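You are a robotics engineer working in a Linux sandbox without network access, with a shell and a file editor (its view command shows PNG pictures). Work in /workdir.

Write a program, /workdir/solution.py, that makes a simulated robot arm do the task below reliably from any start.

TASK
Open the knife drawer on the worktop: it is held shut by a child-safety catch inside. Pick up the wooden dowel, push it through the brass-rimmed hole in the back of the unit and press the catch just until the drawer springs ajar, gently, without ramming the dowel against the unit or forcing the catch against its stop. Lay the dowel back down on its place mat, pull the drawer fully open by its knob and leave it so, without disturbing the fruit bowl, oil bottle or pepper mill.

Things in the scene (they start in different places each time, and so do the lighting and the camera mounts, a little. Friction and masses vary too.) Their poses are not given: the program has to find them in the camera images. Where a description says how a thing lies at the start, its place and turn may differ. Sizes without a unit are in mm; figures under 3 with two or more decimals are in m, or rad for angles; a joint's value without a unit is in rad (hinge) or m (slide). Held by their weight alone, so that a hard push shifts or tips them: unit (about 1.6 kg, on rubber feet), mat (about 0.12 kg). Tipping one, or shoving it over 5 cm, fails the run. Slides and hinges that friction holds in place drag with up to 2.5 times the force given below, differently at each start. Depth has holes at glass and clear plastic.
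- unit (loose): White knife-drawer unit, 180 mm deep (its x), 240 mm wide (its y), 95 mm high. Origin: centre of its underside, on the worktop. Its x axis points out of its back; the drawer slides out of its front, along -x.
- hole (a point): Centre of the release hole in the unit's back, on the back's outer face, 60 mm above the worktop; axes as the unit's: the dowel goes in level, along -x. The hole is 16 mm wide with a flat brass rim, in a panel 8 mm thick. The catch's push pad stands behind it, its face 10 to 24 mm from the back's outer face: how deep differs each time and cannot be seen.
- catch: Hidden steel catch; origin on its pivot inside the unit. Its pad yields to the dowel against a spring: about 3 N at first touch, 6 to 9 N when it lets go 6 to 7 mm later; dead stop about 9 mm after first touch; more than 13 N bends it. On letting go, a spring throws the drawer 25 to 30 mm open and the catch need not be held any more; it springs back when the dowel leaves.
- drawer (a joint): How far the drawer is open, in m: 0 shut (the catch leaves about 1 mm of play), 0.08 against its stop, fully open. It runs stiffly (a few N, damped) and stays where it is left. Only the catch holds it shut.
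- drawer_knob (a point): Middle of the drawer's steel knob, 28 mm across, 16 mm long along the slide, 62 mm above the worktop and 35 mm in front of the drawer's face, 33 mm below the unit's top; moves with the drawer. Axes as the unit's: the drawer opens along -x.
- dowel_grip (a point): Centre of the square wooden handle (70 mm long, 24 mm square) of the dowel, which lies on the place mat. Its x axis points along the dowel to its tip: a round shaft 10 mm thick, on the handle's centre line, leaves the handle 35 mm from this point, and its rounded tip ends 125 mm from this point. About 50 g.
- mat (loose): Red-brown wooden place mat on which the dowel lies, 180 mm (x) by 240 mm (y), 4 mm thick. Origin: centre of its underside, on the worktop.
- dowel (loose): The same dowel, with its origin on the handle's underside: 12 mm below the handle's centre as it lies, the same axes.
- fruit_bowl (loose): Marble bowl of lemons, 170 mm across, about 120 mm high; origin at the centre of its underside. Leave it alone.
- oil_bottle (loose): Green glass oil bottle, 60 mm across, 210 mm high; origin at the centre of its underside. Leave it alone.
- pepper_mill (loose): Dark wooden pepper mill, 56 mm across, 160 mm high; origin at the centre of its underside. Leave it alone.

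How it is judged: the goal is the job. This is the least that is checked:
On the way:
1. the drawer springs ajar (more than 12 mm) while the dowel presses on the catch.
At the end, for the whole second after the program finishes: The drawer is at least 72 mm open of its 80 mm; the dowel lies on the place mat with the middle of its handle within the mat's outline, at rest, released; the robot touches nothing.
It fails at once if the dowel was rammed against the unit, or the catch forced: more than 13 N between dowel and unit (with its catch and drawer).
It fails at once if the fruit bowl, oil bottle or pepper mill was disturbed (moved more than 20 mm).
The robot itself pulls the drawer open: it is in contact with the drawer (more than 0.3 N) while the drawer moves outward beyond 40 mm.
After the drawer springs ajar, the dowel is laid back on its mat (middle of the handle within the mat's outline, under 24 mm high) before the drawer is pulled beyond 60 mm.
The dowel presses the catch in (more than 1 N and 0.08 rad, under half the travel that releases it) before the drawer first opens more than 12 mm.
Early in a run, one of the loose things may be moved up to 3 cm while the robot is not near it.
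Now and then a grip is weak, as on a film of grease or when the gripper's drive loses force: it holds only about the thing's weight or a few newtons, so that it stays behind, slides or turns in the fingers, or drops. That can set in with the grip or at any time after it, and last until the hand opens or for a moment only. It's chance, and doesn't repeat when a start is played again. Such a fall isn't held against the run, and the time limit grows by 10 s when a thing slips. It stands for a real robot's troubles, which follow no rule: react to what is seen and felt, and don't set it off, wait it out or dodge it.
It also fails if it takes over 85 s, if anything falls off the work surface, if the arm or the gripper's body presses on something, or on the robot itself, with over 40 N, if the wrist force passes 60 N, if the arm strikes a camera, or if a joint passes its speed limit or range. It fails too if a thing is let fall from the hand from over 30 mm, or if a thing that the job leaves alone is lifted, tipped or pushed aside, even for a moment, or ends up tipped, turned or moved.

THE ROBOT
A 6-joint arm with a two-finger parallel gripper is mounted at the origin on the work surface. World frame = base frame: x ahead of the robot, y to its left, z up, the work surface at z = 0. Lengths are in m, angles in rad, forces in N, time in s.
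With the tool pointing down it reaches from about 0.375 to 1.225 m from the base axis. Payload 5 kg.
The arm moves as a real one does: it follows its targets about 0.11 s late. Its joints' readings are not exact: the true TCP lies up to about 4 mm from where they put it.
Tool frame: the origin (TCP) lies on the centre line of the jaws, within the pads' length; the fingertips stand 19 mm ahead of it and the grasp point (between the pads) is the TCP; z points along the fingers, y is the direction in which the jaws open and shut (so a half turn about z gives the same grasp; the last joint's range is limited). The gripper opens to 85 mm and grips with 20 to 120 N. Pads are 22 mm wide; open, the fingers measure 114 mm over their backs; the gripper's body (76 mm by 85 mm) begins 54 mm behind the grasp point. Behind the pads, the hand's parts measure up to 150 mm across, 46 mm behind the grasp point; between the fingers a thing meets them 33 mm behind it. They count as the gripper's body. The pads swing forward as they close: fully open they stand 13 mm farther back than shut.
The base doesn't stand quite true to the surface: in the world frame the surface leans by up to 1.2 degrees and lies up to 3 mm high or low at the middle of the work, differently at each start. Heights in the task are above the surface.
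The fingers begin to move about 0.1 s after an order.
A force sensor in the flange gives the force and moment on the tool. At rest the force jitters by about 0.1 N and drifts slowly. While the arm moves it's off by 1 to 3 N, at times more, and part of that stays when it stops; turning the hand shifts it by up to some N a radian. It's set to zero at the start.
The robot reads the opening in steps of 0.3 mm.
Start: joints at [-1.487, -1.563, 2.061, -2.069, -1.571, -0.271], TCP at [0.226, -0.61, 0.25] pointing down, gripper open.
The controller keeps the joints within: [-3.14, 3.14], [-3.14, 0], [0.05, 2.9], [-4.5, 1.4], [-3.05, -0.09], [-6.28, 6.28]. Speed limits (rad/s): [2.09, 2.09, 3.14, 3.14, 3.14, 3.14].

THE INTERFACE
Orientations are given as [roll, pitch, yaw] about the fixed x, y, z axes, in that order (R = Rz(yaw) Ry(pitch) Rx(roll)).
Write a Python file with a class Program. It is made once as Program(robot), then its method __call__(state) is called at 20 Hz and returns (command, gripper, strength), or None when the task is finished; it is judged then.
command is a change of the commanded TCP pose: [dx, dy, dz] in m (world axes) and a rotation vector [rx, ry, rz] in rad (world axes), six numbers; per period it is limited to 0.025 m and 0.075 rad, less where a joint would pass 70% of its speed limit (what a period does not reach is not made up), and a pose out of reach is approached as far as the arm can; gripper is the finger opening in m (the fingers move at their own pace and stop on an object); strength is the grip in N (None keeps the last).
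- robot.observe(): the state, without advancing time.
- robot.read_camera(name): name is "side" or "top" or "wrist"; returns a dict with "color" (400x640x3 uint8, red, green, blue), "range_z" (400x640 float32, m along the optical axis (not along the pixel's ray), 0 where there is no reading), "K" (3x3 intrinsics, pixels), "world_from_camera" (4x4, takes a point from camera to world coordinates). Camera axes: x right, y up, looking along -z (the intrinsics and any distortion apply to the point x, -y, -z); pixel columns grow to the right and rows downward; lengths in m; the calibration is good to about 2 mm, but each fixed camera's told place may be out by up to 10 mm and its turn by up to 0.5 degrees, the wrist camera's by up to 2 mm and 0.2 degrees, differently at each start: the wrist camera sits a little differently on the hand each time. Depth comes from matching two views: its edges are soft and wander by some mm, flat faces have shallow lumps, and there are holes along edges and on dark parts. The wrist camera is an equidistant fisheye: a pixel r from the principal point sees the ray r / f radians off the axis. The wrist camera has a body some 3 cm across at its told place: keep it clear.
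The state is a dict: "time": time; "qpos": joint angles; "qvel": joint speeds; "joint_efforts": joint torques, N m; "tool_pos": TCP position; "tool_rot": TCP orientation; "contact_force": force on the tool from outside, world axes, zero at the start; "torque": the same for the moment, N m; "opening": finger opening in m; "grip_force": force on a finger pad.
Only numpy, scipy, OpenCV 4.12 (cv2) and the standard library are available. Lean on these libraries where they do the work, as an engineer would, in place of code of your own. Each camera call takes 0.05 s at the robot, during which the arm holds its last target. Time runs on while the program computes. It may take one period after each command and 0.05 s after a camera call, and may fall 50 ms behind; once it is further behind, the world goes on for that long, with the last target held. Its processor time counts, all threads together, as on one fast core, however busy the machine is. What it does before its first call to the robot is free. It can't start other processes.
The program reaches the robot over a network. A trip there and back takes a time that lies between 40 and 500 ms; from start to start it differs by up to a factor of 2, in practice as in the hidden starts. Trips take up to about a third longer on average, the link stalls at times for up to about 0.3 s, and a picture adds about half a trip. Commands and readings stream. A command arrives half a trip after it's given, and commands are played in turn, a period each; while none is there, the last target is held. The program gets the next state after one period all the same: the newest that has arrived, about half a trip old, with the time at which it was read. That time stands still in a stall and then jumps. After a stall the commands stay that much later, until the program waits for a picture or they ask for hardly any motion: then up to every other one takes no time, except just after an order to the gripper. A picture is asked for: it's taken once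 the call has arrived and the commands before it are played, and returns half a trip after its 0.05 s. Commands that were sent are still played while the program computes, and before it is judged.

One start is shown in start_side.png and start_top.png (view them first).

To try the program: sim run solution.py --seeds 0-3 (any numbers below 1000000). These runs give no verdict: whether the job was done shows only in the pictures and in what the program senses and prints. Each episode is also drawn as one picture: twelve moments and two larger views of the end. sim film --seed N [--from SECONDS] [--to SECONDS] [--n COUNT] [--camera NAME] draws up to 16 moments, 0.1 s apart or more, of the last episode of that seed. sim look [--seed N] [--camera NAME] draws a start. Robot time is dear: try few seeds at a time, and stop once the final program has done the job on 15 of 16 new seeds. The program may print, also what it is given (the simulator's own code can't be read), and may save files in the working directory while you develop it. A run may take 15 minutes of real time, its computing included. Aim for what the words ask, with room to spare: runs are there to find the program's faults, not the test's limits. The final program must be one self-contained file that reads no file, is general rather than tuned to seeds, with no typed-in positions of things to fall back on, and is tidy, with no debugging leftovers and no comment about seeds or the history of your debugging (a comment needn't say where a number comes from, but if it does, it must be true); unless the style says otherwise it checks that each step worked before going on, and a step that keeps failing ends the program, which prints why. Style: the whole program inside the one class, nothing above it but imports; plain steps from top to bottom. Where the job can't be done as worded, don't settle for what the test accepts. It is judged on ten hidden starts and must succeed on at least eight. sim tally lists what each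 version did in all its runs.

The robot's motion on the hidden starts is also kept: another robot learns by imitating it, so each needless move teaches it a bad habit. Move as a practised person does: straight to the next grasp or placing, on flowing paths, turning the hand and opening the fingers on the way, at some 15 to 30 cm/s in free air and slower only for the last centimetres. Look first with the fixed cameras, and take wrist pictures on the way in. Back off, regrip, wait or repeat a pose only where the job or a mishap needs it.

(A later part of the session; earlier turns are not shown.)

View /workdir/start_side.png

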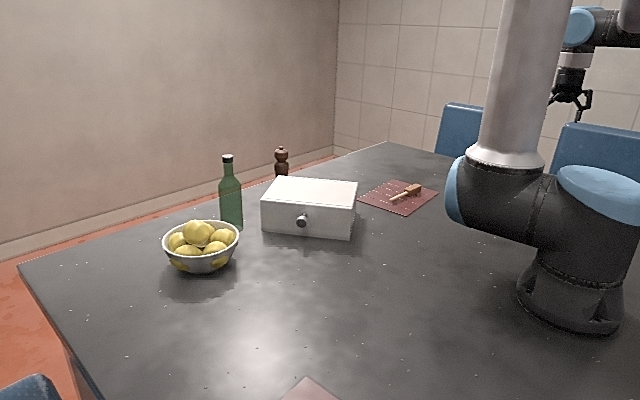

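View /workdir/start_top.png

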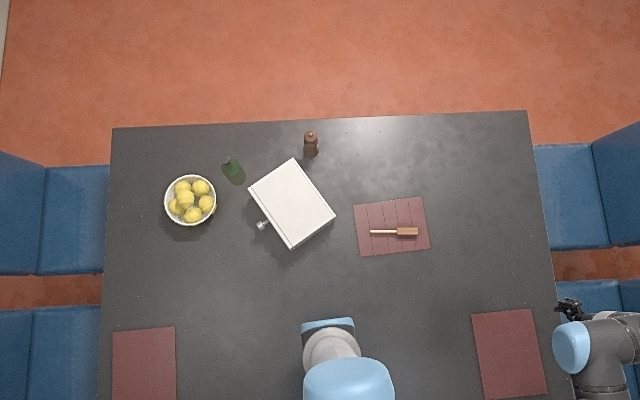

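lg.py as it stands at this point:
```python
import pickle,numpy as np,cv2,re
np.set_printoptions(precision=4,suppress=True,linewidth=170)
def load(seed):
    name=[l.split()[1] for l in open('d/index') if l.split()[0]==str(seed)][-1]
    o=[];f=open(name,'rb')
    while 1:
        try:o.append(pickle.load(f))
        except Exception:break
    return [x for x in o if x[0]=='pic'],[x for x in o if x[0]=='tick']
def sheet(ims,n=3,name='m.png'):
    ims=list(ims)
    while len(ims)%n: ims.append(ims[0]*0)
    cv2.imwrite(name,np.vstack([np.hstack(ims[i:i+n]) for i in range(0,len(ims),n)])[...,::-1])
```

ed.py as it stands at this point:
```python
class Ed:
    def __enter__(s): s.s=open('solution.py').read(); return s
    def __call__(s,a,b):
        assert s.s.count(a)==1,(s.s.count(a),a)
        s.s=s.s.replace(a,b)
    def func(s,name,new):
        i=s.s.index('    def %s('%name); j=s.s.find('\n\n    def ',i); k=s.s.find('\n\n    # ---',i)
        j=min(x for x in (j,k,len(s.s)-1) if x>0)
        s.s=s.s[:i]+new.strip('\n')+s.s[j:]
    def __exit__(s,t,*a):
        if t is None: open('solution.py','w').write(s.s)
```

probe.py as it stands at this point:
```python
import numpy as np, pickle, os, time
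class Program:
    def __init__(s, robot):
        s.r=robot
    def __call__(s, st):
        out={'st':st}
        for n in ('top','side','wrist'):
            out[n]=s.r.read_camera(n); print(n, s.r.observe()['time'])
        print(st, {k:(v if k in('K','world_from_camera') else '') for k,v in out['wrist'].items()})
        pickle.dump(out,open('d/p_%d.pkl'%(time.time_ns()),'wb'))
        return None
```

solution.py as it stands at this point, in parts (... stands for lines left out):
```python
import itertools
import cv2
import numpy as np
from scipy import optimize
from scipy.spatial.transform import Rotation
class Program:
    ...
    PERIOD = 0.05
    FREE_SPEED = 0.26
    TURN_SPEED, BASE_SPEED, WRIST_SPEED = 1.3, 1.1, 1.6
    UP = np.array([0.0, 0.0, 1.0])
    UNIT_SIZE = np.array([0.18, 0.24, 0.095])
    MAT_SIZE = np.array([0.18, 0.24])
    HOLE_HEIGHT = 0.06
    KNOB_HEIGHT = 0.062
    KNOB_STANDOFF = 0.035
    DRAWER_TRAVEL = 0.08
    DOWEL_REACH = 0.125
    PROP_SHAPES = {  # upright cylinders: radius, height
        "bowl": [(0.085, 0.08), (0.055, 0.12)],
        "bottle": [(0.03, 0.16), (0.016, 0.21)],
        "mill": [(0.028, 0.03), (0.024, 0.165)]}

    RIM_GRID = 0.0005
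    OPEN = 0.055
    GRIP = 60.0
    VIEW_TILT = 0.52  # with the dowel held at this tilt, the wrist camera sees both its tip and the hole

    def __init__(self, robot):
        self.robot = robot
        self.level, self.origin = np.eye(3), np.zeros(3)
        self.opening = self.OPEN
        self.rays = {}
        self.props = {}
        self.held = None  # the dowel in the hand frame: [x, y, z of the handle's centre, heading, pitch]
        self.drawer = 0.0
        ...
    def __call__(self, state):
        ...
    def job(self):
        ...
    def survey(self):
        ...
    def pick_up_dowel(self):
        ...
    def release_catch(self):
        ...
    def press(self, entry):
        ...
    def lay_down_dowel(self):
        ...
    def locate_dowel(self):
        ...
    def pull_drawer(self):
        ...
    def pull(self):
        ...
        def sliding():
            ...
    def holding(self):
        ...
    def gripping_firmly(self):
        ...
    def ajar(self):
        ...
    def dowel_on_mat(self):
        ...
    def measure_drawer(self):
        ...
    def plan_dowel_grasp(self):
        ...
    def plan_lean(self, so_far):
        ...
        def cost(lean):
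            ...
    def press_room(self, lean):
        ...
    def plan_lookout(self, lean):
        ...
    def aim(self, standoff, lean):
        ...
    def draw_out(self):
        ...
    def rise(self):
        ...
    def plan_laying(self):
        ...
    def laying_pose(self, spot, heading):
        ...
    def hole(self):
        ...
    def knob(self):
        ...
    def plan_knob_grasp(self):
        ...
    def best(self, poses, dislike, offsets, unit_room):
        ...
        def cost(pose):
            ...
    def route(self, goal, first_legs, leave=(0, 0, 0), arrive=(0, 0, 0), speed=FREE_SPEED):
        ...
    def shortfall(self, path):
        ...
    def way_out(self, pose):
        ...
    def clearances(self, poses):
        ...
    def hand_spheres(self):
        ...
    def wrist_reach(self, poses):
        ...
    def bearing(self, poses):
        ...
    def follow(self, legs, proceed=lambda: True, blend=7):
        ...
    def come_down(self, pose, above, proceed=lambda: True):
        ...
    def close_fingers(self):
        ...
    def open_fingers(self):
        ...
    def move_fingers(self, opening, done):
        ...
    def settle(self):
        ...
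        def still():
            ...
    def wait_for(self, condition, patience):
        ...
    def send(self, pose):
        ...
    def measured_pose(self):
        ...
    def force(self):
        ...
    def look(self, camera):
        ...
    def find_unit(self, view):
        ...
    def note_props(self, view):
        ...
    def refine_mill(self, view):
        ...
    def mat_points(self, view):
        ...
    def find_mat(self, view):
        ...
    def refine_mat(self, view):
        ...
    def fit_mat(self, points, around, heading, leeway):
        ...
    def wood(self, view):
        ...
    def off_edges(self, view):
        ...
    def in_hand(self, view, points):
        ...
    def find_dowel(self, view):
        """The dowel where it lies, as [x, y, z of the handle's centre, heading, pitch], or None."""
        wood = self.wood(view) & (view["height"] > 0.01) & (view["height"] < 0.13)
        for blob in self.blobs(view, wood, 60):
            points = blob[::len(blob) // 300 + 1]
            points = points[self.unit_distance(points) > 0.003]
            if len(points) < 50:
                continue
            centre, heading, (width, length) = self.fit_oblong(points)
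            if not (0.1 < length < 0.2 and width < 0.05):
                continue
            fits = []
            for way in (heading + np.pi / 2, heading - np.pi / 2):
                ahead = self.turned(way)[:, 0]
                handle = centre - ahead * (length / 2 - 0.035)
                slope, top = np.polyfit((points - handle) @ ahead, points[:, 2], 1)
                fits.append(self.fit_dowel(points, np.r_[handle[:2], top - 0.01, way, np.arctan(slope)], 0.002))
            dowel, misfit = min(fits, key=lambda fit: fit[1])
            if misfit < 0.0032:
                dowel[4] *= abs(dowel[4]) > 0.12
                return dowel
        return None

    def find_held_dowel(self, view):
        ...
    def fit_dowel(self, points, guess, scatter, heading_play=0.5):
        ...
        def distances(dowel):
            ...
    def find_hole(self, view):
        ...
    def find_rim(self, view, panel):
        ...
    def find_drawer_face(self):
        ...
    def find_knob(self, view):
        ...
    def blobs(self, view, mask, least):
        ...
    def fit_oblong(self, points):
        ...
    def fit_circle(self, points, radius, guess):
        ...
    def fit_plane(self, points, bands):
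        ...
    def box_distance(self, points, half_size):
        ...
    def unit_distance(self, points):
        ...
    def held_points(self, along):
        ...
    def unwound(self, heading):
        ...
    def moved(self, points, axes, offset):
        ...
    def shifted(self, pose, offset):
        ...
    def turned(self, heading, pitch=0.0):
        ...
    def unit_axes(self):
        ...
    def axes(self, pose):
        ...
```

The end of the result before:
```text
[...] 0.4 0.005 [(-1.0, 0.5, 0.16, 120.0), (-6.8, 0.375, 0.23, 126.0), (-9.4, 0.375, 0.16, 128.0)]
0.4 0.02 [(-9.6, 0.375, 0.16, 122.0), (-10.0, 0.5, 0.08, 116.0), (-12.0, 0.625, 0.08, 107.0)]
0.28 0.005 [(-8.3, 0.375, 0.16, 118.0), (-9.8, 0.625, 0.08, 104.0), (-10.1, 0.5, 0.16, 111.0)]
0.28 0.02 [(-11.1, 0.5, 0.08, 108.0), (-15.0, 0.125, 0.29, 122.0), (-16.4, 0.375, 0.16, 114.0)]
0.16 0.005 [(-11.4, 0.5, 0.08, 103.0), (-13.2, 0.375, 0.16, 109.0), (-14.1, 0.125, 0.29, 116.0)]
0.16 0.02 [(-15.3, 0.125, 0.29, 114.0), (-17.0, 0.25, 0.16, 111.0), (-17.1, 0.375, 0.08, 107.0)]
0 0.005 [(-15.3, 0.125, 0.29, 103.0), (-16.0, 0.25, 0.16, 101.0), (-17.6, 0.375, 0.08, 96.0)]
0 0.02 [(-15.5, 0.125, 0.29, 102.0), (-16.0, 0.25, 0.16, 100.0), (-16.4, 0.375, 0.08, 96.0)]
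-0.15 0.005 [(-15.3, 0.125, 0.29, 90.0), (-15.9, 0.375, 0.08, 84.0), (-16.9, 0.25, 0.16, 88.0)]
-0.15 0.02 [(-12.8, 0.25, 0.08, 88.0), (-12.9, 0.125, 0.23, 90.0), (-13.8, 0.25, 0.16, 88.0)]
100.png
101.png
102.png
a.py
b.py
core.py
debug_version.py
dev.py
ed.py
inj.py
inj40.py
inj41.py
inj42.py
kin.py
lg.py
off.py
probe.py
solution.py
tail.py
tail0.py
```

```bash
cd /workdir && cat > b.py <<'E'
from lg import *
import glob,itertools
from solution import Program
class Rb:
    def read_camera(s,n): return dict(s.d[n])
    def observe(s): return s.d['st']
f=sorted(glob.glob('d/p_*'))[-1]
r=Rb();r.d=pickle.load(open(f,'rb'));g=Program(r);g.state=r.d['st'];g.survey()
for tilt in (1.0,0.85,0.7,0.52,-0.3,-.5,-.7):
  for off in (-0.02,-0.008,0.005,0.02):
    ax=g.turned(0,0);grasp=np.r_[off,0,0.013,0,tilt,0]
    g.held=np.r_[(-grasp[:3])@g.axes(grasp),0,-tilt]
    res=[]
    for roll in np.arange(-1,1.01,.125):
        for sl in (-.29,-.23,-.16,-.08,0,.08,.16,.2,.23,.29):
            u,p=g.clearances(np.linspace(g.aim(0.03,(roll,sl)),g.aim(-0.033,(roll,sl)),8))
            cam=[g.unit_distance((q[:3]+g.axes(q)@g.camera_place)[None])[0] for q in [g.aim(-.033,(roll,sl))]][0]
            res.append((round(p.min()*1e3,1),roll,sl,round(cam*1e3)))
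    print(tilt,off,[tuple(map(float,x)) for x in sorted(res)[::-1][:3]])
E
python3 b.py
cat > c.py <<'E'
from lg import *
import glob,sys
from solution import Program
class Rb:
    def read_camera(s,n): return dict(s.d[n])
    def observe(s): return s.d['st']
def starts():
    for f in sorted(glob.glob('d/p_*')): yield f[-10:],pickle.load(open(f,'rb'))
    seen=set()
    for l in open('d/index'):
        s=l.split()[0]
        if s in seen or int(s)<8: continue
        seen.add(s);p,_=load(s);d={'st':p[0][3]}
        for x in p[::-1]: d[x[1]]=x[2]
        yield s,d
if __name__=='__main__':
  for n,d in starts():
    r=Rb();r.d=d;g=Program(r);g.state=d['st']
    try: g.survey()
    except RuntimeError as e: print(n,'ERR',e);continue
    v=g.look('top');L=(v['points']-g.dowel[:3])@g.turned(g.dowel[3])
    sh=(L[...,0]>.045)&(L[...,0]<.12)&(abs(L[...,1])<.003)
    print(n,g.dowel,len(g.props),'shaft h',np.percentile(v['height'][sh],[10,50,90])*1e3,g.wood(v)[sh].mean().round(2),'wood share',g.wood(v)[abs(v['height'])<.01].mean().round(3))
E
python3 c.py
```

```text
1.0 -0.02 [(25.6, 0.75, 0.29, 162.0), (24.4, 0.875, 0.29, 156.0), (23.7, 1.0, 0.29, 150.0)]
1.0 -0.008 [(18.6, 1.0, 0.23, 145.0), (18.6, 0.875, 0.23, 151.0), (17.4, 0.75, 0.23, 158.0)]
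1.0 0.005 [(13.5, 0.875, 0.2, 143.0), (13.0, 0.75, 0.2, 150.0), (12.4, 1.0, 0.2, 136.0)]
1.0 0.02 [(7.1, 0.75, 0.16, 142.0), (4.4, 0.625, 0.2, 146.0), (3.5, 1.0, 0.16, 127.0)]
0.85 -0.02 [(18.5, 1.0, 0.23, 139.0), (17.8, 0.625, 0.29, 157.0), (16.6, 0.75, 0.23, 154.0)]
0.85 -0.008 [(14.4, 0.625, 0.23, 153.0), (11.3, 0.75, 0.2, 147.0), (10.9, 0.5, 0.29, 157.0)]
0.85 0.005 [(9.2, 0.625, 0.2, 146.0), (5.2, 0.625, 0.23, 143.0), (4.4, 0.75, 0.16, 140.0)]
0.85 0.02 [(3.8, 0.625, 0.16, 138.0), (0.9, 0.5, 0.23, 142.0), (-0.5, 0.5, 0.2, 144.0)]
0.7 -0.02 [(10.7, 0.625, 0.23, 148.0), (10.6, 0.5, 0.29, 153.0), (9.9, 0.375, 0.29, 162.0)]
0.7 -0.008 [(8.3, 0.5, 0.23, 149.0), (6.7, 0.375, 0.29, 154.0), (3.7, 0.5, 0.2, 151.0)]
0.7 0.005 [(3.3, 0.5, 0.2, 142.0), (0.6, 0.5, 0.23, 140.0), (0.6, 0.375, 0.29, 146.0)]
0.7 0.02 [(-2.4, 0.5, 0.2, 133.0), (-2.6, 0.5, 0.16, 135.0), (-3.5, 0.375, 0.23, 140.0)]
0.52 -0.02 [(6.6, 0.375, 0.29, 146.0), (3.2, 0.5, 0.2, 142.0), (1.3, 0.5, 0.16, 145.0)]
0.52 -0.008 [(1.2, 0.5, 0.16, 137.0), (-0.1, 0.375, 0.29, 140.0), (-0.4, 0.375, 0.23, 142.0)]
0.52 0.005 [(-0.6, 0.375, 0.23, 135.0), (-1.4, 0.5, 0.16, 130.0), (-3.5, 0.25, 0.29, 140.0)]
0.52 0.02 [(-5.5, 0.5, 0.16, 122.0), (-7.5, 0.375, 0.2, 129.0), (-10.8, 0.5, 0.2, 121.0)]
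-0.3 -0.02 [(-15.0, 0.125, 0.29, 75.0), (-15.7, 0.25, 0.2, 73.0), (-18.5, 0.375, 0.08, 70.0)]
-0.3 -0.008 [(-14.8, 0.125, 0.29, 75.0), (-16.2, 0.25, 0.2, 73.0), (-18.0, 0.375, 0.08, 70.0)]
-0.3 0.005 [(-12.9, 0.25, 0.16, 73.0), (-15.1, 0.375, 0.08, 70.0), (-15.1, 0.125, 0.29, 75.0)]
-0.3 0.02 [(-6.8, 0.125, 0.2, 75.0), (-7.9, 0.0, 0.29, 74.0), (-8.1, 0.125, 0.16, 75.0)]
-0.5 -0.02 [(-14.9, 0.125, 0.29, 51.0), (-15.4, 0.25, 0.2, 50.0), (-17.5, 0.25, 0.23, 50.0)]
-0.5 -0.008 [(-14.2, 0.25, 0.16, 50.0), (-14.3, 0.125, 0.29, 51.0), (-14.9, 0.25, 0.2, 50.0)]
-0.5 0.005 [(-8.8, 0.125, 0.23, 51.0), (-9.8, 0.0, 0.29, 51.0), (-10.2, 0.125, 0.2, 51.0)]
-0.5 0.02 [(-2.8, 0.125, 0.16, 51.0), (-3.0, 0.0, 0.23, 51.0), (-4.4, 0.0, 0.29, 51.0)]
-0.7 -0.02 [(-12.7, 0.25, 0.2, 24.0), (-13.1, 0.125, 0.29, 25.0), (-15.2, 0.25, 0.23, 24.0)]
-0.7 -0.008 [(-10.3, 0.125, 0.23, 25.0), (-11.7, 0.0, 0.29, 24.0), (-12.5, 0.25, 0.16, 24.0)]
-0.7 0.005 [(-4.5, 0.0, 0.29, 24.0), (-7.0, 0.125, 0.2, 25.0), (-7.5, 0.125, 0.23, 25.0)]
-0.7 0.02 [(1.3, 0.0, 0.2, 24.0), (1.3, -0.125, 0.29, 22.0), (1.0, 0.0, 0.23, 24.0)]
114600.pkl [ 0.3423 -0.3676  0.0139 -0.2253  0.    ] 3 shaft h [10.4771 14.44   17.8981] 1.0 wood share 0.005
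475770.pkl [ 0.3878 -0.3887  0.013  -1.3983 -0.    ] 3 shaft h [10.4644 15.4539 18.4205] 1.0 wood share 0.005
653115.pkl [ 0.3977 -0.276   0.0167  3.0525 -0.    ] 3 shaft h [10.551  15.2666 19.8395] 1.0 wood share 0.005
236244.pkl [ 0.5404 -0.2384  0.0122  3.4536  0.    ] 3 shaft h [ 9.7314 13.9781 19.1361] 1.0 wood share 0.005
235174.pkl [ 0.5868 -0.3172  0.0177  0.8582 -0.    ] 3 shaft h [11.8493 17.3816 21.2439] 1.0 wood share 0.003
717336.pkl [ 0.4614 -0.4823  0.0137  3.4316  0.    ] 3 shaft h [ 7.9867 11.5826 16.0898] 1.0 wood share 0.005
775262.pkl [ 0.5345 -0.3765  0.0157  2.458  -0.    ] 3 shaft h [ 8.2375 15.9774 21.2276] 1.0 wood share 0.012
948668.pkl [ 0.5241 -0.25    0.0141 -0.1657  0.    ] 3 shaft h [10.3214 13.7211 18.349 ] 1.0 wood share 0.003
437961.pkl ERR the dowel is not in sight
542232.pkl [ 0.4844 -0.3544  0.0135  1.858  -0.    ] 3 shaft h [12.6633 15.5989 20.4977] 1.0 wood share 0.005
28 [ 0.5242 -0.1722  0.0142 -0.6193 -0.    ] 3 shaft h [ 9.6895 14.9888 18.6308] 1.0 wood share 0.003
20 [ 0.4244 -0.2389  0.0141  4.498   0.    ] 3 shaft h [10.8575 14.0974 18.5209] 1.0 wood share 0.002
32 [ 0.3819 -0.2862  0.0141  0.9029 -0.    ] 3 shaft h [10.5037 15.7024 18.1822] 1.0 wood share 0.005
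22 [ 0.4531 -0.1917  0.015   3.0406 -0.    ] 3 shaft h [11.1688 15.052  20.9508] 1.0 wood share 0.003
18 [ 0.5544 -0.2695  0.0152  0.6654 -0.    ] 3 shaft h [ 8.2607 13.7462 18.1978] 1.0 wood share 0.003
23 [ 0.516  -0.3221  0.0146  1.0425  0.    ] 3 shaft h [ 7.889  11.9937 19.0681] 1.0 wood share 0.004
291 [ 0.3553 -0.3676  0.0135  2.6957  0.    ] 3 shaft h [14.3082 16.6937 21.0373] 1.0 wood share 0.007
124 [ 0.5391 -0.3765  0.0146  1.2963 -0.    ] 3 shaft h [10.102  14.168  17.7051] 1.0 wood share 0.006
297 [ 0.4482 -0.2505  0.0162  4.5701 -0.    ] 3 shaft h [ 9.9411 14.7522 17.9554] 1.0 wood share 0.003
243 [ 0.5069 -0.2712  0.0134  4.7081  0.    ] 3 shaft h [ 8.6036 14.5946 18.8243] 1.0 wood share 0.008
197 [ 0.5235 -0.4509  0.0149  0.7812 -0.    ] 3 shaft h [10.5763 16.4226 19.3803] 1.0 wood share 0.026
41 [ 0.4884 -0.2111  0.016  -0.2693 -0.    ] 3 shaft h [ 7.9553 12.5185 16.5831] 1.0 wood share 0.022
42 [ 0.545  -0.4066  0.0157  3.5108 -0.    ] 3 shaft h [ 3.7172 11.7237 18.1117] 1.0 wood share 0.003
40 [ 0.4776 -0.3001  0.0158 -1.3564 -0.    ] 3 shaft h [12.0248 16.5833 19.877 ] 1.0 wood share 0.004
189 [ 0.313  -0.3707  0.0135  1.3736  0.    ] 3 shaft h [ 7.5017 13.4566 17.9471] 1.0 wood share 0.003
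147 [ 0.5399 -0.2467  0.0147  3.5089 -0.    ] 3 shaft h [ 5.63   15.1755 18.3704] 1.0 wood share 0.002
207 [ 0.4805 -0.5101  0.0145  2.0056  0.    ] 3 shaft h [ 7.4251 12.6625 17.723 ] 1.0 wood share 0.004
288 [ 0.5656 -0.3731  0.0139  2.9166 -0.    ] 3 shaft h [ 4.1308 14.1252 17.638 ] 1.0 wood share 0.004
133 [ 0.3824 -0.2947  0.0154 -1.3869 -0.    ] 3 shaft h [11.0539 15.6879 20.7848] 1.0 wood share 0.012
214 [ 0.5941 -0.3873  0.0162  1.768  -0.    ] 3 shaft h [12.1123 15.4811 18.5527] 1.0 wood share 0.045
```

```bash
cd /workdir && cat > b.py <<'E'
from c import *
import time
for n,d in starts():
    r=Rb();r.d=d;g=Program(r);g.state=d['st']
    try: g.survey()
    except RuntimeError as e: continue
    out=[]
    for tilt,off in ((.52,.005),(.52,-.018),(.7,-.018),(.85,.005),(.85,-.018),(1,-.018)):
        grasp=np.r_[off,0,0.013,0,tilt,0]
        g.held=np.r_[(-grasp[:3])@g.axes(grasp),0,-tilt]
        t=time.process_time();lean=g.plan_lean((0,0));t=time.process_time()-t
        out.append('%5.1f (%.2f %.2f)'%(g.press_room(lean)*1e3,*lean))
        if len(out)==1 and g.press_room((0,0))>.04: break
    if len(out)>1: print(n,((np.r_[g.props['mill'],0]-g.hole())@g.unit_axes())[:2],' | '.join(out),round(t,3))
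E
python3 b.py; cat kin.py
```

```text
475770.pkl [0.0737 0.1001]  44.6 (-0.25 0.00) |  46.2 (0.00 0.00) |  50.1 (0.00 0.00) |  38.2 (0.00 0.00) |  53.0 (0.00 0.00) |  52.7 (0.00 0.00) 0.0
717336.pkl [0.0779 0.1064]  48.5 (-0.25 0.00) |  48.0 (0.00 0.00) |  52.0 (0.00 0.00) |  41.3 (0.00 0.00) |  54.7 (0.00 0.00) |  57.1 (0.00 0.00) 0.0
542232.pkl [ 0.1527 -0.0245]  -1.4 (0.50 0.16) |   1.2 (0.50 0.16) |   9.2 (0.50 0.23) |   4.4 (0.75 0.16) |  16.7 (0.75 0.23) |  17.5 (0.75 0.23) 0.018
22 [0.1041 0.0374]   9.7 (-0.75 -0.16) |  12.3 (-0.25 -0.23) |  10.8 (-0.75 -0.16) |  11.0 (-0.75 -0.16) |  11.4 (-0.75 -0.16) |  12.1 (-0.75 -0.16) 0.018
18 [0.1519 0.0712]  35.4 (-0.50 -0.08) |  35.4 (-0.50 -0.08) |  39.6 (-0.75 -0.08) |  28.8 (-0.75 0.00) |  28.2 (-0.75 0.00) |  29.0 (-0.75 0.00) 0.018
291 [0.1491 0.006 ]   5.2 (-0.75 -0.29) |   5.0 (-0.75 -0.29) |   5.7 (-0.75 -0.29) |   6.4 (-0.75 -0.29) |   6.5 (-0.75 -0.29) |   7.4 (-0.75 -0.29) 0.02
124 [0.0881 0.0283]   9.3 (-0.75 -0.29) |  11.5 (0.00 -0.29) |  12.1 (-0.25 -0.29) |  10.5 (-0.75 -0.29) |  11.7 (-0.25 -0.29) |  11.4 (-0.25 -0.29) 0.019
297 [0.0649 0.0449]  12.1 (-0.25 -0.16) |   9.8 (0.00 -0.08) |   9.8 (0.00 -0.08) |  11.3 (-0.25 -0.16) |   9.8 (0.00 -0.08) |   9.8 (0.00 -0.08) 0.019
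243 [ 0.1228 -0.091 ]  43.0 (0.50 0.00) |  43.2 (0.50 0.00) |  42.0 (0.50 0.00) |  37.8 (0.50 0.00) |  40.9 (0.50 0.00) |  39.5 (0.50 0.00) 0.018
197 [0.0728 0.0841]  36.9 (-0.50 0.00) |  35.6 (0.00 0.00) |  38.8 (0.00 0.00) |  34.4 (-0.25 0.00) |  38.4 (0.00 0.00) |  38.0 (0.00 0.00) 0.018
207 [ 0.0841 -0.012 ]  -7.3 (0.75 0.29) |  -4.3 (0.00 0.29) |  -4.3 (0.00 0.29) |  -6.3 (0.75 0.29) |  -4.3 (0.00 0.29) |  -4.3 (0.00 0.29) 0.017
214 [ 0.1193 -0.0029]  -6.1 (0.75 0.29) |  -6.4 (0.75 0.29) |  -5.7 (0.75 0.29) |  -4.9 (0.75 0.29) |  -5.0 (0.75 0.29) |  -4.1 (0.75 0.29) 0.019
import numpy as np
from scipy.spatial.transform import Rotation as R
D=[.1807,0,0,.17415,.11985,.11655];A=[0,-.6127,-.57155,0,0,0];AL=[np.pi/2,0,0,np.pi/2,-np.pi/2,0]
def fk(q):
    T=np.diag([-1.,-1,1,1]);o=[]
    for t,d,a,al in zip(q,D,A,AL):
        c,s,ca,sa=np.cos(t),np.sin(t),np.cos(al),np.sin(al)
        T=T@np.array([[c,-s*ca,s*sa,a*c],[s,c*ca,-c*sa,a*s],[0,sa,ca,d],[0,0,0,1]]);o.append(T)
    return o
if __name__=='__main__':
    np.set_printoptions(precision=4,suppress=True)
    for T in fk([-1.487,-1.5633,2.0612,-2.0688,-1.5708,-0.271]):print(T[:3,3])
    print(R.from_matrix(T[:3,:3]).as_euler('xyz'))
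```

```bash
cd /workdir && cp solution.py v11.py && python3 - <<'E'
from ed import Ed
with Ed() as rep:
    rep.func('blobs','''
    def blobs(self, view, mask, least, bridge=3):
        """The points of each patch of at least `least` pixels, largest first; gaps under `bridge` don't part one."""
        _, labels = cv2.connectedComponents(cv2.dilate(mask.astype("u1"), np.ones((bridge, bridge))))
        points, labels = view["points"][mask], labels[mask]
        areas = np.bincount(labels)
        return [points[labels == i] for i in np.argsort(-areas) if areas[i] >= least]
''')
    rep('''        for blob in self.blobs(view, wood, 60):
''','''        # From afar, stretches of the thin shaft are lost in the worktop's depth noise.
        for blob in self.blobs(view, wood, 60) + self.blobs(view, wood, 60, bridge=11):
''')
E
python3 c.py | cut -c1-70
cat > probe.py <<'E'
import pickle, time
class Program:
    def __init__(s, robot):
        s.r=robot
    def __call__(s, st):
        out={'st':st}
        for n in ('top','side'):
            out[n]=s.r.read_camera(n)
        name='d/q_%d.pkl'%time.time_ns(); print('LOG',name)
        pickle.dump(out,open(name,'wb'))
        return None
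E
df -h /workdir | tail -1
```

```text
114600.pkl [ 0.3423 -0.3676  0.0139 -0.2253  0.    ] 3 shaft h [10.477
475770.pkl [ 0.3878 -0.3887  0.013  -1.3983 -0.    ] 3 shaft h [10.464
653115.pkl [ 0.3977 -0.276   0.0167  3.0525 -0.    ] 3 shaft h [10.551
236244.pkl [ 0.5404 -0.2384  0.0122  3.4536  0.    ] 3 shaft h [ 9.731
235174.pkl [ 0.5868 -0.3172  0.0177  0.8582 -0.    ] 3 shaft h [11.849
717336.pkl [ 0.4614 -0.4823  0.0137  3.4316  0.    ] 3 shaft h [ 7.986
775262.pkl [ 0.5345 -0.3765  0.0157  2.458  -0.    ] 3 shaft h [ 8.237
948668.pkl [ 0.5241 -0.25    0.0141 -0.1657  0.    ] 3 shaft h [10.321
437961.pkl [ 0.5149 -0.2011  0.0137 -0.0538 -0.    ] 3 shaft h [ 6.307
542232.pkl [ 0.4844 -0.3544  0.0135  1.858  -0.    ] 3 shaft h [12.663
28 [ 0.5242 -0.1722  0.0142 -0.6193 -0.    ] 3 shaft h [ 9.6895 14.988
20 [ 0.4244 -0.2389  0.0141  4.498   0.    ] 3 shaft h [10.8575 14.097
32 [ 0.3819 -0.2862  0.0141  0.9029 -0.    ] 3 shaft h [10.5037 15.702
22 [ 0.4531 -0.1917  0.015   3.0406 -0.    ] 3 shaft h [11.1688 15.052
18 [ 0.5544 -0.2695  0.0152  0.6654 -0.    ] 3 shaft h [ 8.2607 13.746
23 [ 0.516  -0.3221  0.0146  1.0425  0.    ] 3 shaft h [ 7.889  11.993
291 [ 0.3553 -0.3676  0.0135  2.6957  0.    ] 3 shaft h [14.3082 16.69
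124 [ 0.5391 -0.3765  0.0146  1.2963 -0.    ] 3 shaft h [10.102  14.16
297 [ 0.4482 -0.2505  0.0162  4.5701 -0.    ] 3 shaft h [ 9.9411 14.75
243 [ 0.5069 -0.2712  0.0134  4.7081  0.    ] 3 shaft h [ 8.6036 14.59
197 [ 0.5235 -0.4509  0.0149  0.7812 -0.    ] 3 shaft h [10.5763 16.42
41 [ 0.4884 -0.2111  0.016  -0.2693 -0.    ] 3 shaft h [ 7.9553 12.518
42 [ 0.545  -0.4066  0.0157  3.5108 -0.    ] 3 shaft h [ 3.7172 11.723
40 [ 0.4776 -0.3001  0.0158 -1.3564 -0.    ] 3 shaft h [12.0248 16.583
189 [ 0.3127 -0.3701  0.0133  1.3677  0.    ] 3 shaft h [ 7.5333 13.47
147 [ 0.5399 -0.2467  0.0147  3.5089 -0.    ] 3 shaft h [ 5.63   15.17
207 [ 0.4805 -0.5101  0.0145  2.0056  0.    ] 3 shaft h [ 7.4251 12.66
288 [ 0.5656 -0.3731  0.0139  2.9166 -0.    ] 3 shaft h [ 4.1308 14.12
133 [ 0.3824 -0.2947  0.0154 -1.3869 -0.    ] 3 shaft h [11.0539 15.68
214 [ 0.5941 -0.3873  0.0162  1.768  -0.    ] 3 shaft h [12.1123 15.48
/dev/vda        252G  3.6G   78G   5% /
```

```bash
cd /workdir && sim run probe.py --seeds 600-639 > d/q.txt; awk '/^seed/{s=$2;sub(":","",s)} /LOG/{print s,$2}' d/q.txt > d/qindex; head -4 d/q.txt
cat > e.py <<'E'
from c import *
ims=[]
for l in open('d/qindex'):
    n,f=l.split();d=pickle.load(open(f,'rb'));d['wrist']=pickle.load(open(sorted(glob.glob('d/p_*'))[0],'rb'))['wrist']
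    r=Rb();r.d=d;g=Program(r);g.state=d['st']
    try: g.survey()
    except RuntimeError as e: print(n,'ERR',e);continue
    v=g.look('top');im=v['color'].copy()
    def px(p):
        c=(p-v['eye'])@v['axes'];K=v['K'];return (int(K[0,2]+K[0,0]*c[0]/-c[2]+.5),int(K[1,2]-K[1,1]*c[1]/-c[2]+.5))
    cv2.line(im,px(g.dowel[:3]),px(g.dowel[:3]+.125*g.turned(g.dowel[3])[:,0]),(0,0,255),1)
    cv2.line(im,px(g.knob()),px(g.hole()),(255,0,0),1);cv2.circle(im,px(g.knob()),4,(255,0,0))
    cs=[px(g.mat+g.turned(g.mat_heading)@[a*.09,b*.12,0]) for a,b in((1,1),(1,-1),(-1,-1),(-1,1))];cv2.polylines(im,[np.array(cs)],True,(0,255,0))
    for k,p in g.props.items(): cv2.circle(im,px(np.r_[p,{'bowl':.08,'bottle':.2,'mill':.15}[k]]),6,(255,255,0),2)
    cv2.putText(im,n,(140,110),0,.6,(255,255,255),2);ims.append(im[90:330,130:530])
    out=[]
    for tilt,off in ((.52,.005),(.85,-.018)):
        grasp=np.r_[off,0,0.013,0,tilt,0]
        g.held=np.r_[(-grasp[:3])@g.axes(grasp),0,-tilt]
        lean=g.plan_lean((0,0))
        out.append('%5.1f (%.2f %.2f)'%(g.press_room(lean)*1e3,*lean))
    g.held=None
    print(n,len(g.props),g.dowel[[2,4]],((np.r_[g.props.get('mill',[9,9]),0]-g.hole())@g.unit_axes())[:2],' | '.join(out),'tilt',g.plan_dowel_grasp()[4].round(2))
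sheet(ims[:20],4);sheet(ims[20:],4,'m2.png')
E
python3 e.py
```

```text
seed 600: ran (1.54 s)
  peaks (forces smoothed over 0.04 s; joint_speed as a share of its limit): {'wrist_N': 0.03, 'joint_speed': 0.0}
  printed:
    LOG d/q_1799215529640605923.pkl
600 3 [ 0.0169 -0.    ] [0.0738 0.1966] 112.1 (0.00 0.00) | 132.0 (0.00 0.00) tilt 0.52
601 3 [ 0.0163 -0.    ] [0.0368 0.239 ] 165.7 (0.00 0.00) | 187.8 (0.00 0.00) tilt 0.52
602 3 [ 0.0149 -0.    ] [0.0502 0.1378]  73.7 (0.00 0.00) |  96.5 (0.00 0.00) tilt 0.52
603 3 [0.0121 0.    ] [-0.0612  0.1817] 154.5 (0.00 0.00) | 154.5 (0.00 0.00) tilt 0.52
604 3 [0.0119 0.    ] [-0.143   0.2556] 249.0 (0.00 0.00) | 249.0 (0.00 0.00) tilt 0.52
605 3 [ 0.0141 -0.    ] [0.0326 0.1615] 103.0 (0.00 0.00) | 123.7 (0.00 0.00) tilt 0.52
606 3 [0.0152 0.    ] [0.1088 0.2332] 140.1 (0.00 0.00) | 149.3 (0.00 0.00) tilt 0.52
607 3 [0.0138 0.    ] [0.0191 0.1866] 131.0 (0.00 0.00) | 150.8 (0.00 0.00) tilt 0.52
608 3 [ 0.014 -0.   ] [-0.0845  0.1753] 154.0 (0.00 0.00) | 154.0 (0.00 0.00) tilt 0.16
609 3 [0.0145 0.    ] [-0.0559  0.2127] 184.0 (0.00 0.00) | 184.0 (0.00 0.00) tilt 0.52
610 3 [0.0122 0.    ] [-0.1105  0.175 ] 163.1 (0.00 0.00) | 163.1 (0.00 0.00) tilt 0.52
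611 3 [0.0146 0.    ] [-0.0948  0.1831] 164.5 (0.00 0.00) | 164.5 (0.00 0.00) tilt 0.52
612 3 [ 0.0154 -0.    ] [-0.1282  0.2965] 281.6 (0.00 0.00) | 281.6 (0.00 0.00) tilt 0.52
613 3 [ 0.0138 -0.    ] [0.007  0.2239] 168.0 (0.00 0.00) | 189.5 (0.00 0.00) tilt 0.52
614 3 [0.013 0.   ] [0.0568 0.0333]   9.8 (0.00 -0.23) |   9.8 (0.00 -0.23) tilt 0.52
615 3 [0.0107 0.    ] [0.0742 0.1057]  49.6 (-0.25 0.00) |  56.7 (0.00 0.00) tilt 0.52
616 3 [0.0137 0.    ] [0.0047 0.1746] 131.9 (0.00 0.00) | 143.8 (0.00 0.00) tilt 0.52
617 3 [ 0.0139 -0.    ] [0.0012 0.1792] 137.6 (0.00 0.00) | 149.2 (0.00 0.00) tilt 0.52
618 3 [0.0134 0.    ] [0.0638 0.023 ]   1.9 (0.00 -0.29) |   2.8 (0.00 -0.29) tilt 0.28
619 3 [ 0.0131 -0.    ] [0.0655 0.0805]  31.5 (-0.25 0.00) |  38.4 (0.00 0.00) tilt 0.52
620 3 [0.0128 0.    ] [-0.124   0.2494] 236.1 (0.00 0.00) | 236.1 (0.00 0.00) tilt 0.52
621 3 [ 0.0143 -0.    ] [0.1054 0.2052] 112.7 (0.00 0.00) | 124.4 (0.00 0.00) tilt 0.52
622 3 [ 0.0154 -0.    ] [-0.0383  0.2187] 188.3 (0.00 0.00) | 188.3 (0.00 0.00) tilt 0.52
623 3 [ 0.0163 -0.    ] [0.1263 0.0709]  22.9 (-0.50 0.00) |  27.9 (-0.75 0.00) tilt 0.52
624 3 [ 0.0181 -0.    ] [0.025  0.2147] 150.3 (0.00 0.00) | 173.3 (0.00 0.00) tilt 0.52
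625 3 [ 0.0195 -0.    ] [0.2272 0.104 ]  41.6 (-0.25 0.00) |  48.2 (-0.50 0.00) tilt 0.52
626 3 [ 0.0185 -0.    ] [-0.0968  0.2337] 212.7 (0.00 0.00) | 212.7 (0.00 0.00) tilt 0.52
627 3 [0.0131 0.    ] [0.0683 0.2567] 170.9 (0.00 0.00) | 186.7 (0.00 0.00) tilt 0.52
628 3 [0.0151 0.    ] [0.0783 0.2482] 160.1 (0.00 0.00) | 174.7 (0.00 0.00) tilt 0.52
629 3 [ 0.0163 -0.    ] [0.0097 0.2999] 232.4 (0.00 0.00) | 253.5 (0.00 0.00) tilt 0.52
630 3 [ 0.0167 -0.    ] [0.157  0.1215]  49.5 (-0.25 0.00) |  46.3 (-0.25 0.00) tilt 0.52
631 3 [ 0.0167 -0.    ] [0.1214 0.2011] 107.2 (0.00 0.00) | 114.8 (0.00 0.00) tilt 0.52
632 3 [0.0144 0.    ] [-0.1431  0.2117] 210.1 (0.00 0.00) | 210.1 (0.00 0.00) tilt 0.52
633 3 [ 0.0177 -0.    ] [-0.0213  0.2978] 245.3 (0.00 0.00) | 266.5 (0.00 0.00) tilt 0.52
634 3 [0.015 0.   ] [0.1366 0.0356]  13.1 (-0.75 -0.16) |  14.4 (-0.75 -0.16) tilt 0.52
635 3 [ 0.0148 -0.    ] [0.1052 0.23  ] 137.2 (0.00 0.00) | 147.4 (0.00 0.00) tilt 0.52
636 3 [0.0137 0.    ] [-0.0459  0.3384] 292.7 (0.00 0.00) | 307.3 (0.00 0.00) tilt 0.52
637 3 [ 0.0151 -0.    ] [-0.0172  0.3218] 264.0 (0.00 0.00) | 286.6 (0.00 0.00) tilt 0.52
638 3 [ 0.0131 -0.    ] [-0.0633  0.2549] 226.3 (0.00 0.00) | 226.3 (0.00 0.00) tilt 0.52
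639 3 [ 0.0153 -0.    ] [-0.0294  0.2507] 211.2 (0.00 0.00) | 219.7 (0.00 0.00) tilt 0.52
```

View /workdir/m.png

View /workdir/m2.png

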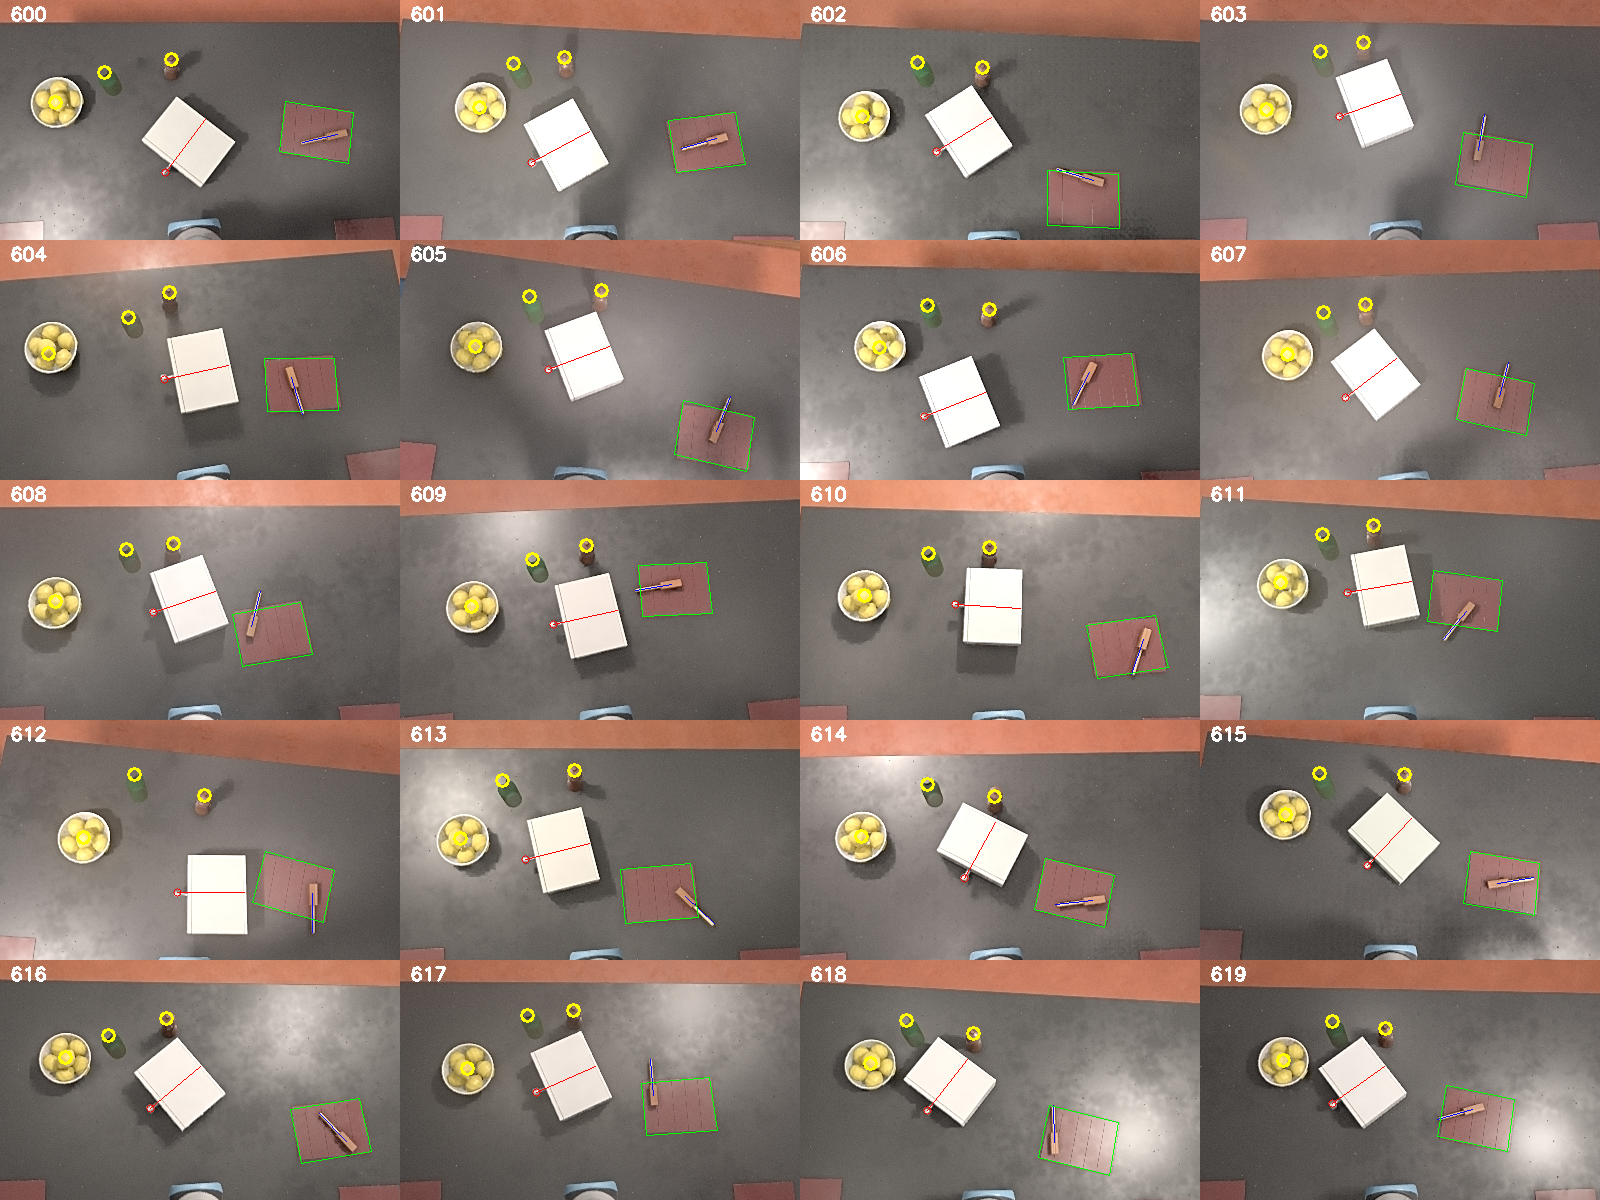

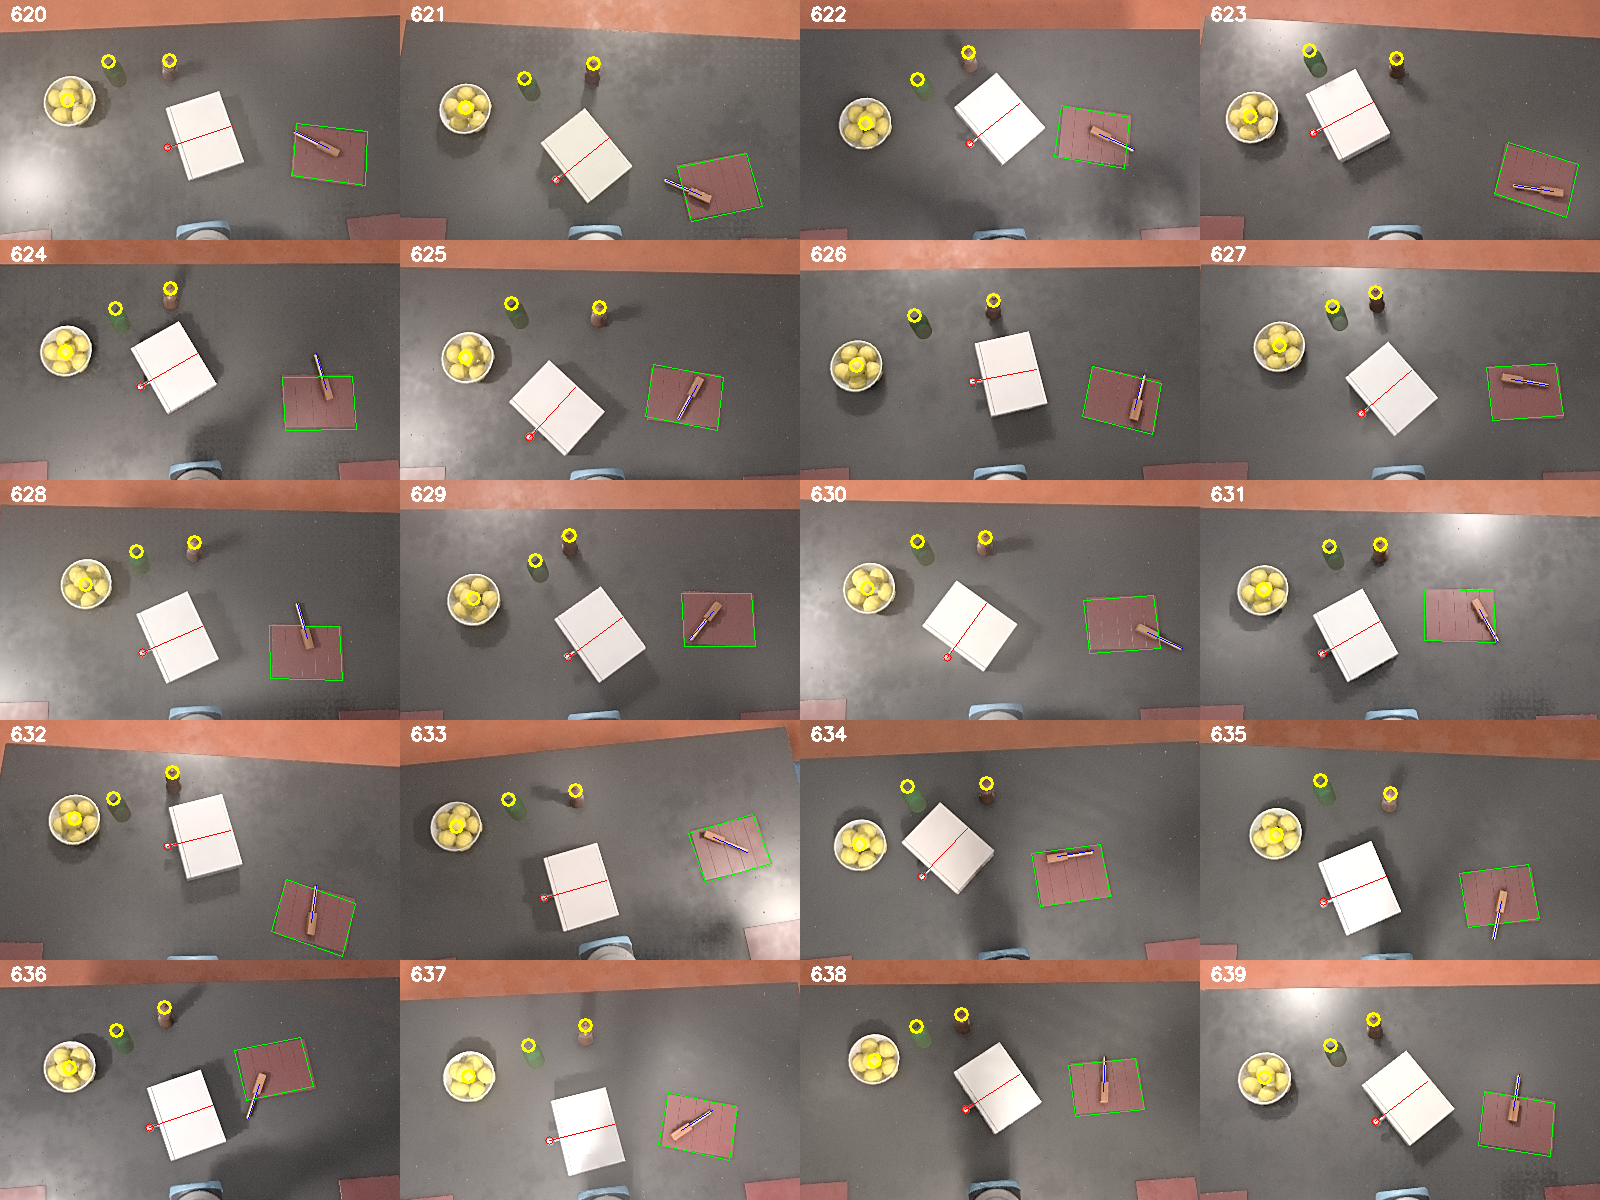

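```bash
cd /workdir && python3 - <<'E'
from ed import Ed
with Ed() as rep:
    rep('''    VIEW_TILT = 0.52  # with the dowel held at this tilt, the wrist camera sees both its tip and the hole
''','''    VIEW_TILT = 0.52  # with the dowel held at this tilt, the wrist camera sees both its tip and the hole
    USUAL_HOLD, END_HOLD = (0.005, VIEW_TILT), (-0.018, 0.8)  # place along the handle, tilt
    HOLD_HEIGHT = 0.013  # of the TCP above the dowel's axis
''')
    rep.func('plan_dowel_grasp','''
    def plan_hold(self):
        """Near the dowel's balance point; or flatter, by the handle's end, where that gets the hand past the props."""
        def room(along, tilt):
            self.held = np.r_[-np.array([along, 0, self.HOLD_HEIGHT]) @ self.turned(0, tilt), 0, -tilt]
            return min(self.press_room(self.plan_lean((0, 0))), 0.015)
        gain = room(*self.END_HOLD) - room(*self.USUAL_HOLD)
        self.held = None
        return self.END_HOLD if gain > 0.005 else self.USUAL_HOLD

    def plan_dowel_grasp(self):
        """Takes the handle by the planned hold, tilted as far as the room at the mat allows."""
        along, full_tilt = self.plan_hold()
        place = self.dowel[:3] + self.turned(*self.dowel[3:]) @ [along, 0, self.HOLD_HEIGHT]
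        heading = self.unwound(self.dowel[3])
        tilts = np.linspace(full_tilt, min(0.16 + max(self.dowel[4], 0), full_tilt), 4)
        return self.best([np.r_[place, heading, tilt, 0] for tilt in tilts], lambda pose: -0.03 * pose[4],
                         [np.zeros(3), 0.05 * self.UP], unit_room=0.03)
''')
E
cat > b.py <<'E'
from c import *
import time
def qs():
    w=pickle.load(open(sorted(glob.glob('d/p_*'))[0],'rb'))['wrist']
    for l in open('d/qindex'):
        n,f=l.split();d=pickle.load(open(f,'rb'));d['wrist']=w;yield n,d
for n,d in list(starts())+list(qs()):
    r=Rb();r.d=d;g=Program(r);g.state=d['st'];g.survey()
    t=time.process_time();h=g.plan_hold();t=time.process_time()-t
    if h!=g.USUAL_HOLD or t>.01: print(n,h,round(t,3),g.plan_dowel_grasp())
E
python3 b.py
```

```text
475770.pkl (0.005, 0.52) 0.021 [ 0.3886 -0.3936  0.026  -1.3983  0.52    0.    ]
717336.pkl (0.005, 0.52) 0.021 [ 0.4566 -0.4838  0.0267 -2.8516  0.52    0.    ]
542232.pkl (-0.018, 0.8) 0.039 [ 0.4895 -0.3717  0.0265  1.858   0.8     0.    ]
22 (0.005, 0.52) 0.038 [ 0.4481 -0.1912  0.028  -3.2426  0.52    0.    ]
18 (0.005, 0.52) 0.038 [ 0.5583 -0.2664  0.0282  0.6654  0.52    0.    ]
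291 (0.005, 0.52) 0.043 [ 0.3508 -0.3655  0.0265 -3.5875  0.52    0.    ]
124 (0.005, 0.52) 0.041 [ 0.5405 -0.3717  0.0276  1.2963  0.52    0.    ]
297 (0.005, 0.52) 0.039 [ 0.4474 -0.2555  0.0292 -1.7131  0.52    0.    ]
243 (0.005, 0.52) 0.04 [ 0.5068 -0.2762  0.0264 -1.5751  0.52    0.    ]
197 (0.005, 0.52) 0.039 [ 0.5271 -0.4474  0.0279  0.7812  0.52    0.    ]
207 (0.005, 0.52) 0.04 [ 0.4784 -0.5056  0.0275 -4.2775  0.52    0.    ]
214 (0.005, 0.52) 0.041 [ 0.5931 -0.3824  0.0292  1.768   0.52    0.    ]
614 (0.005, 0.52) 0.044 [ 0.4162 -0.3106  0.026   1.6672  0.52    0.    ]
615 (0.005, 0.52) 0.023 [ 0.4812 -0.3349  0.0237 -1.3224  0.52    0.    ]
618 (0.005, 0.52) 0.043 [ 0.4208 -0.1998  0.0264  0.0489  0.28    0.    ]
619 (0.005, 0.52) 0.044 [ 0.5008 -0.2543  0.0261  1.8679  0.52    0.    ]
623 (0.005, 0.52) 0.044 [ 0.3896 -0.4837  0.0293  1.4701  0.52    0.    ]
625 (0.005, 0.52) 0.041 [ 0.5155 -0.3133  0.0325 -3.6851  0.52    0.    ]
630 (0.005, 0.52) 0.042 [ 0.4821 -0.4836  0.0297 -1.9975  0.52    0.    ]
634 (0.005, 0.52) 0.043 [ 0.5447 -0.2028  0.028  -1.4444  0.52    0.    ]
```

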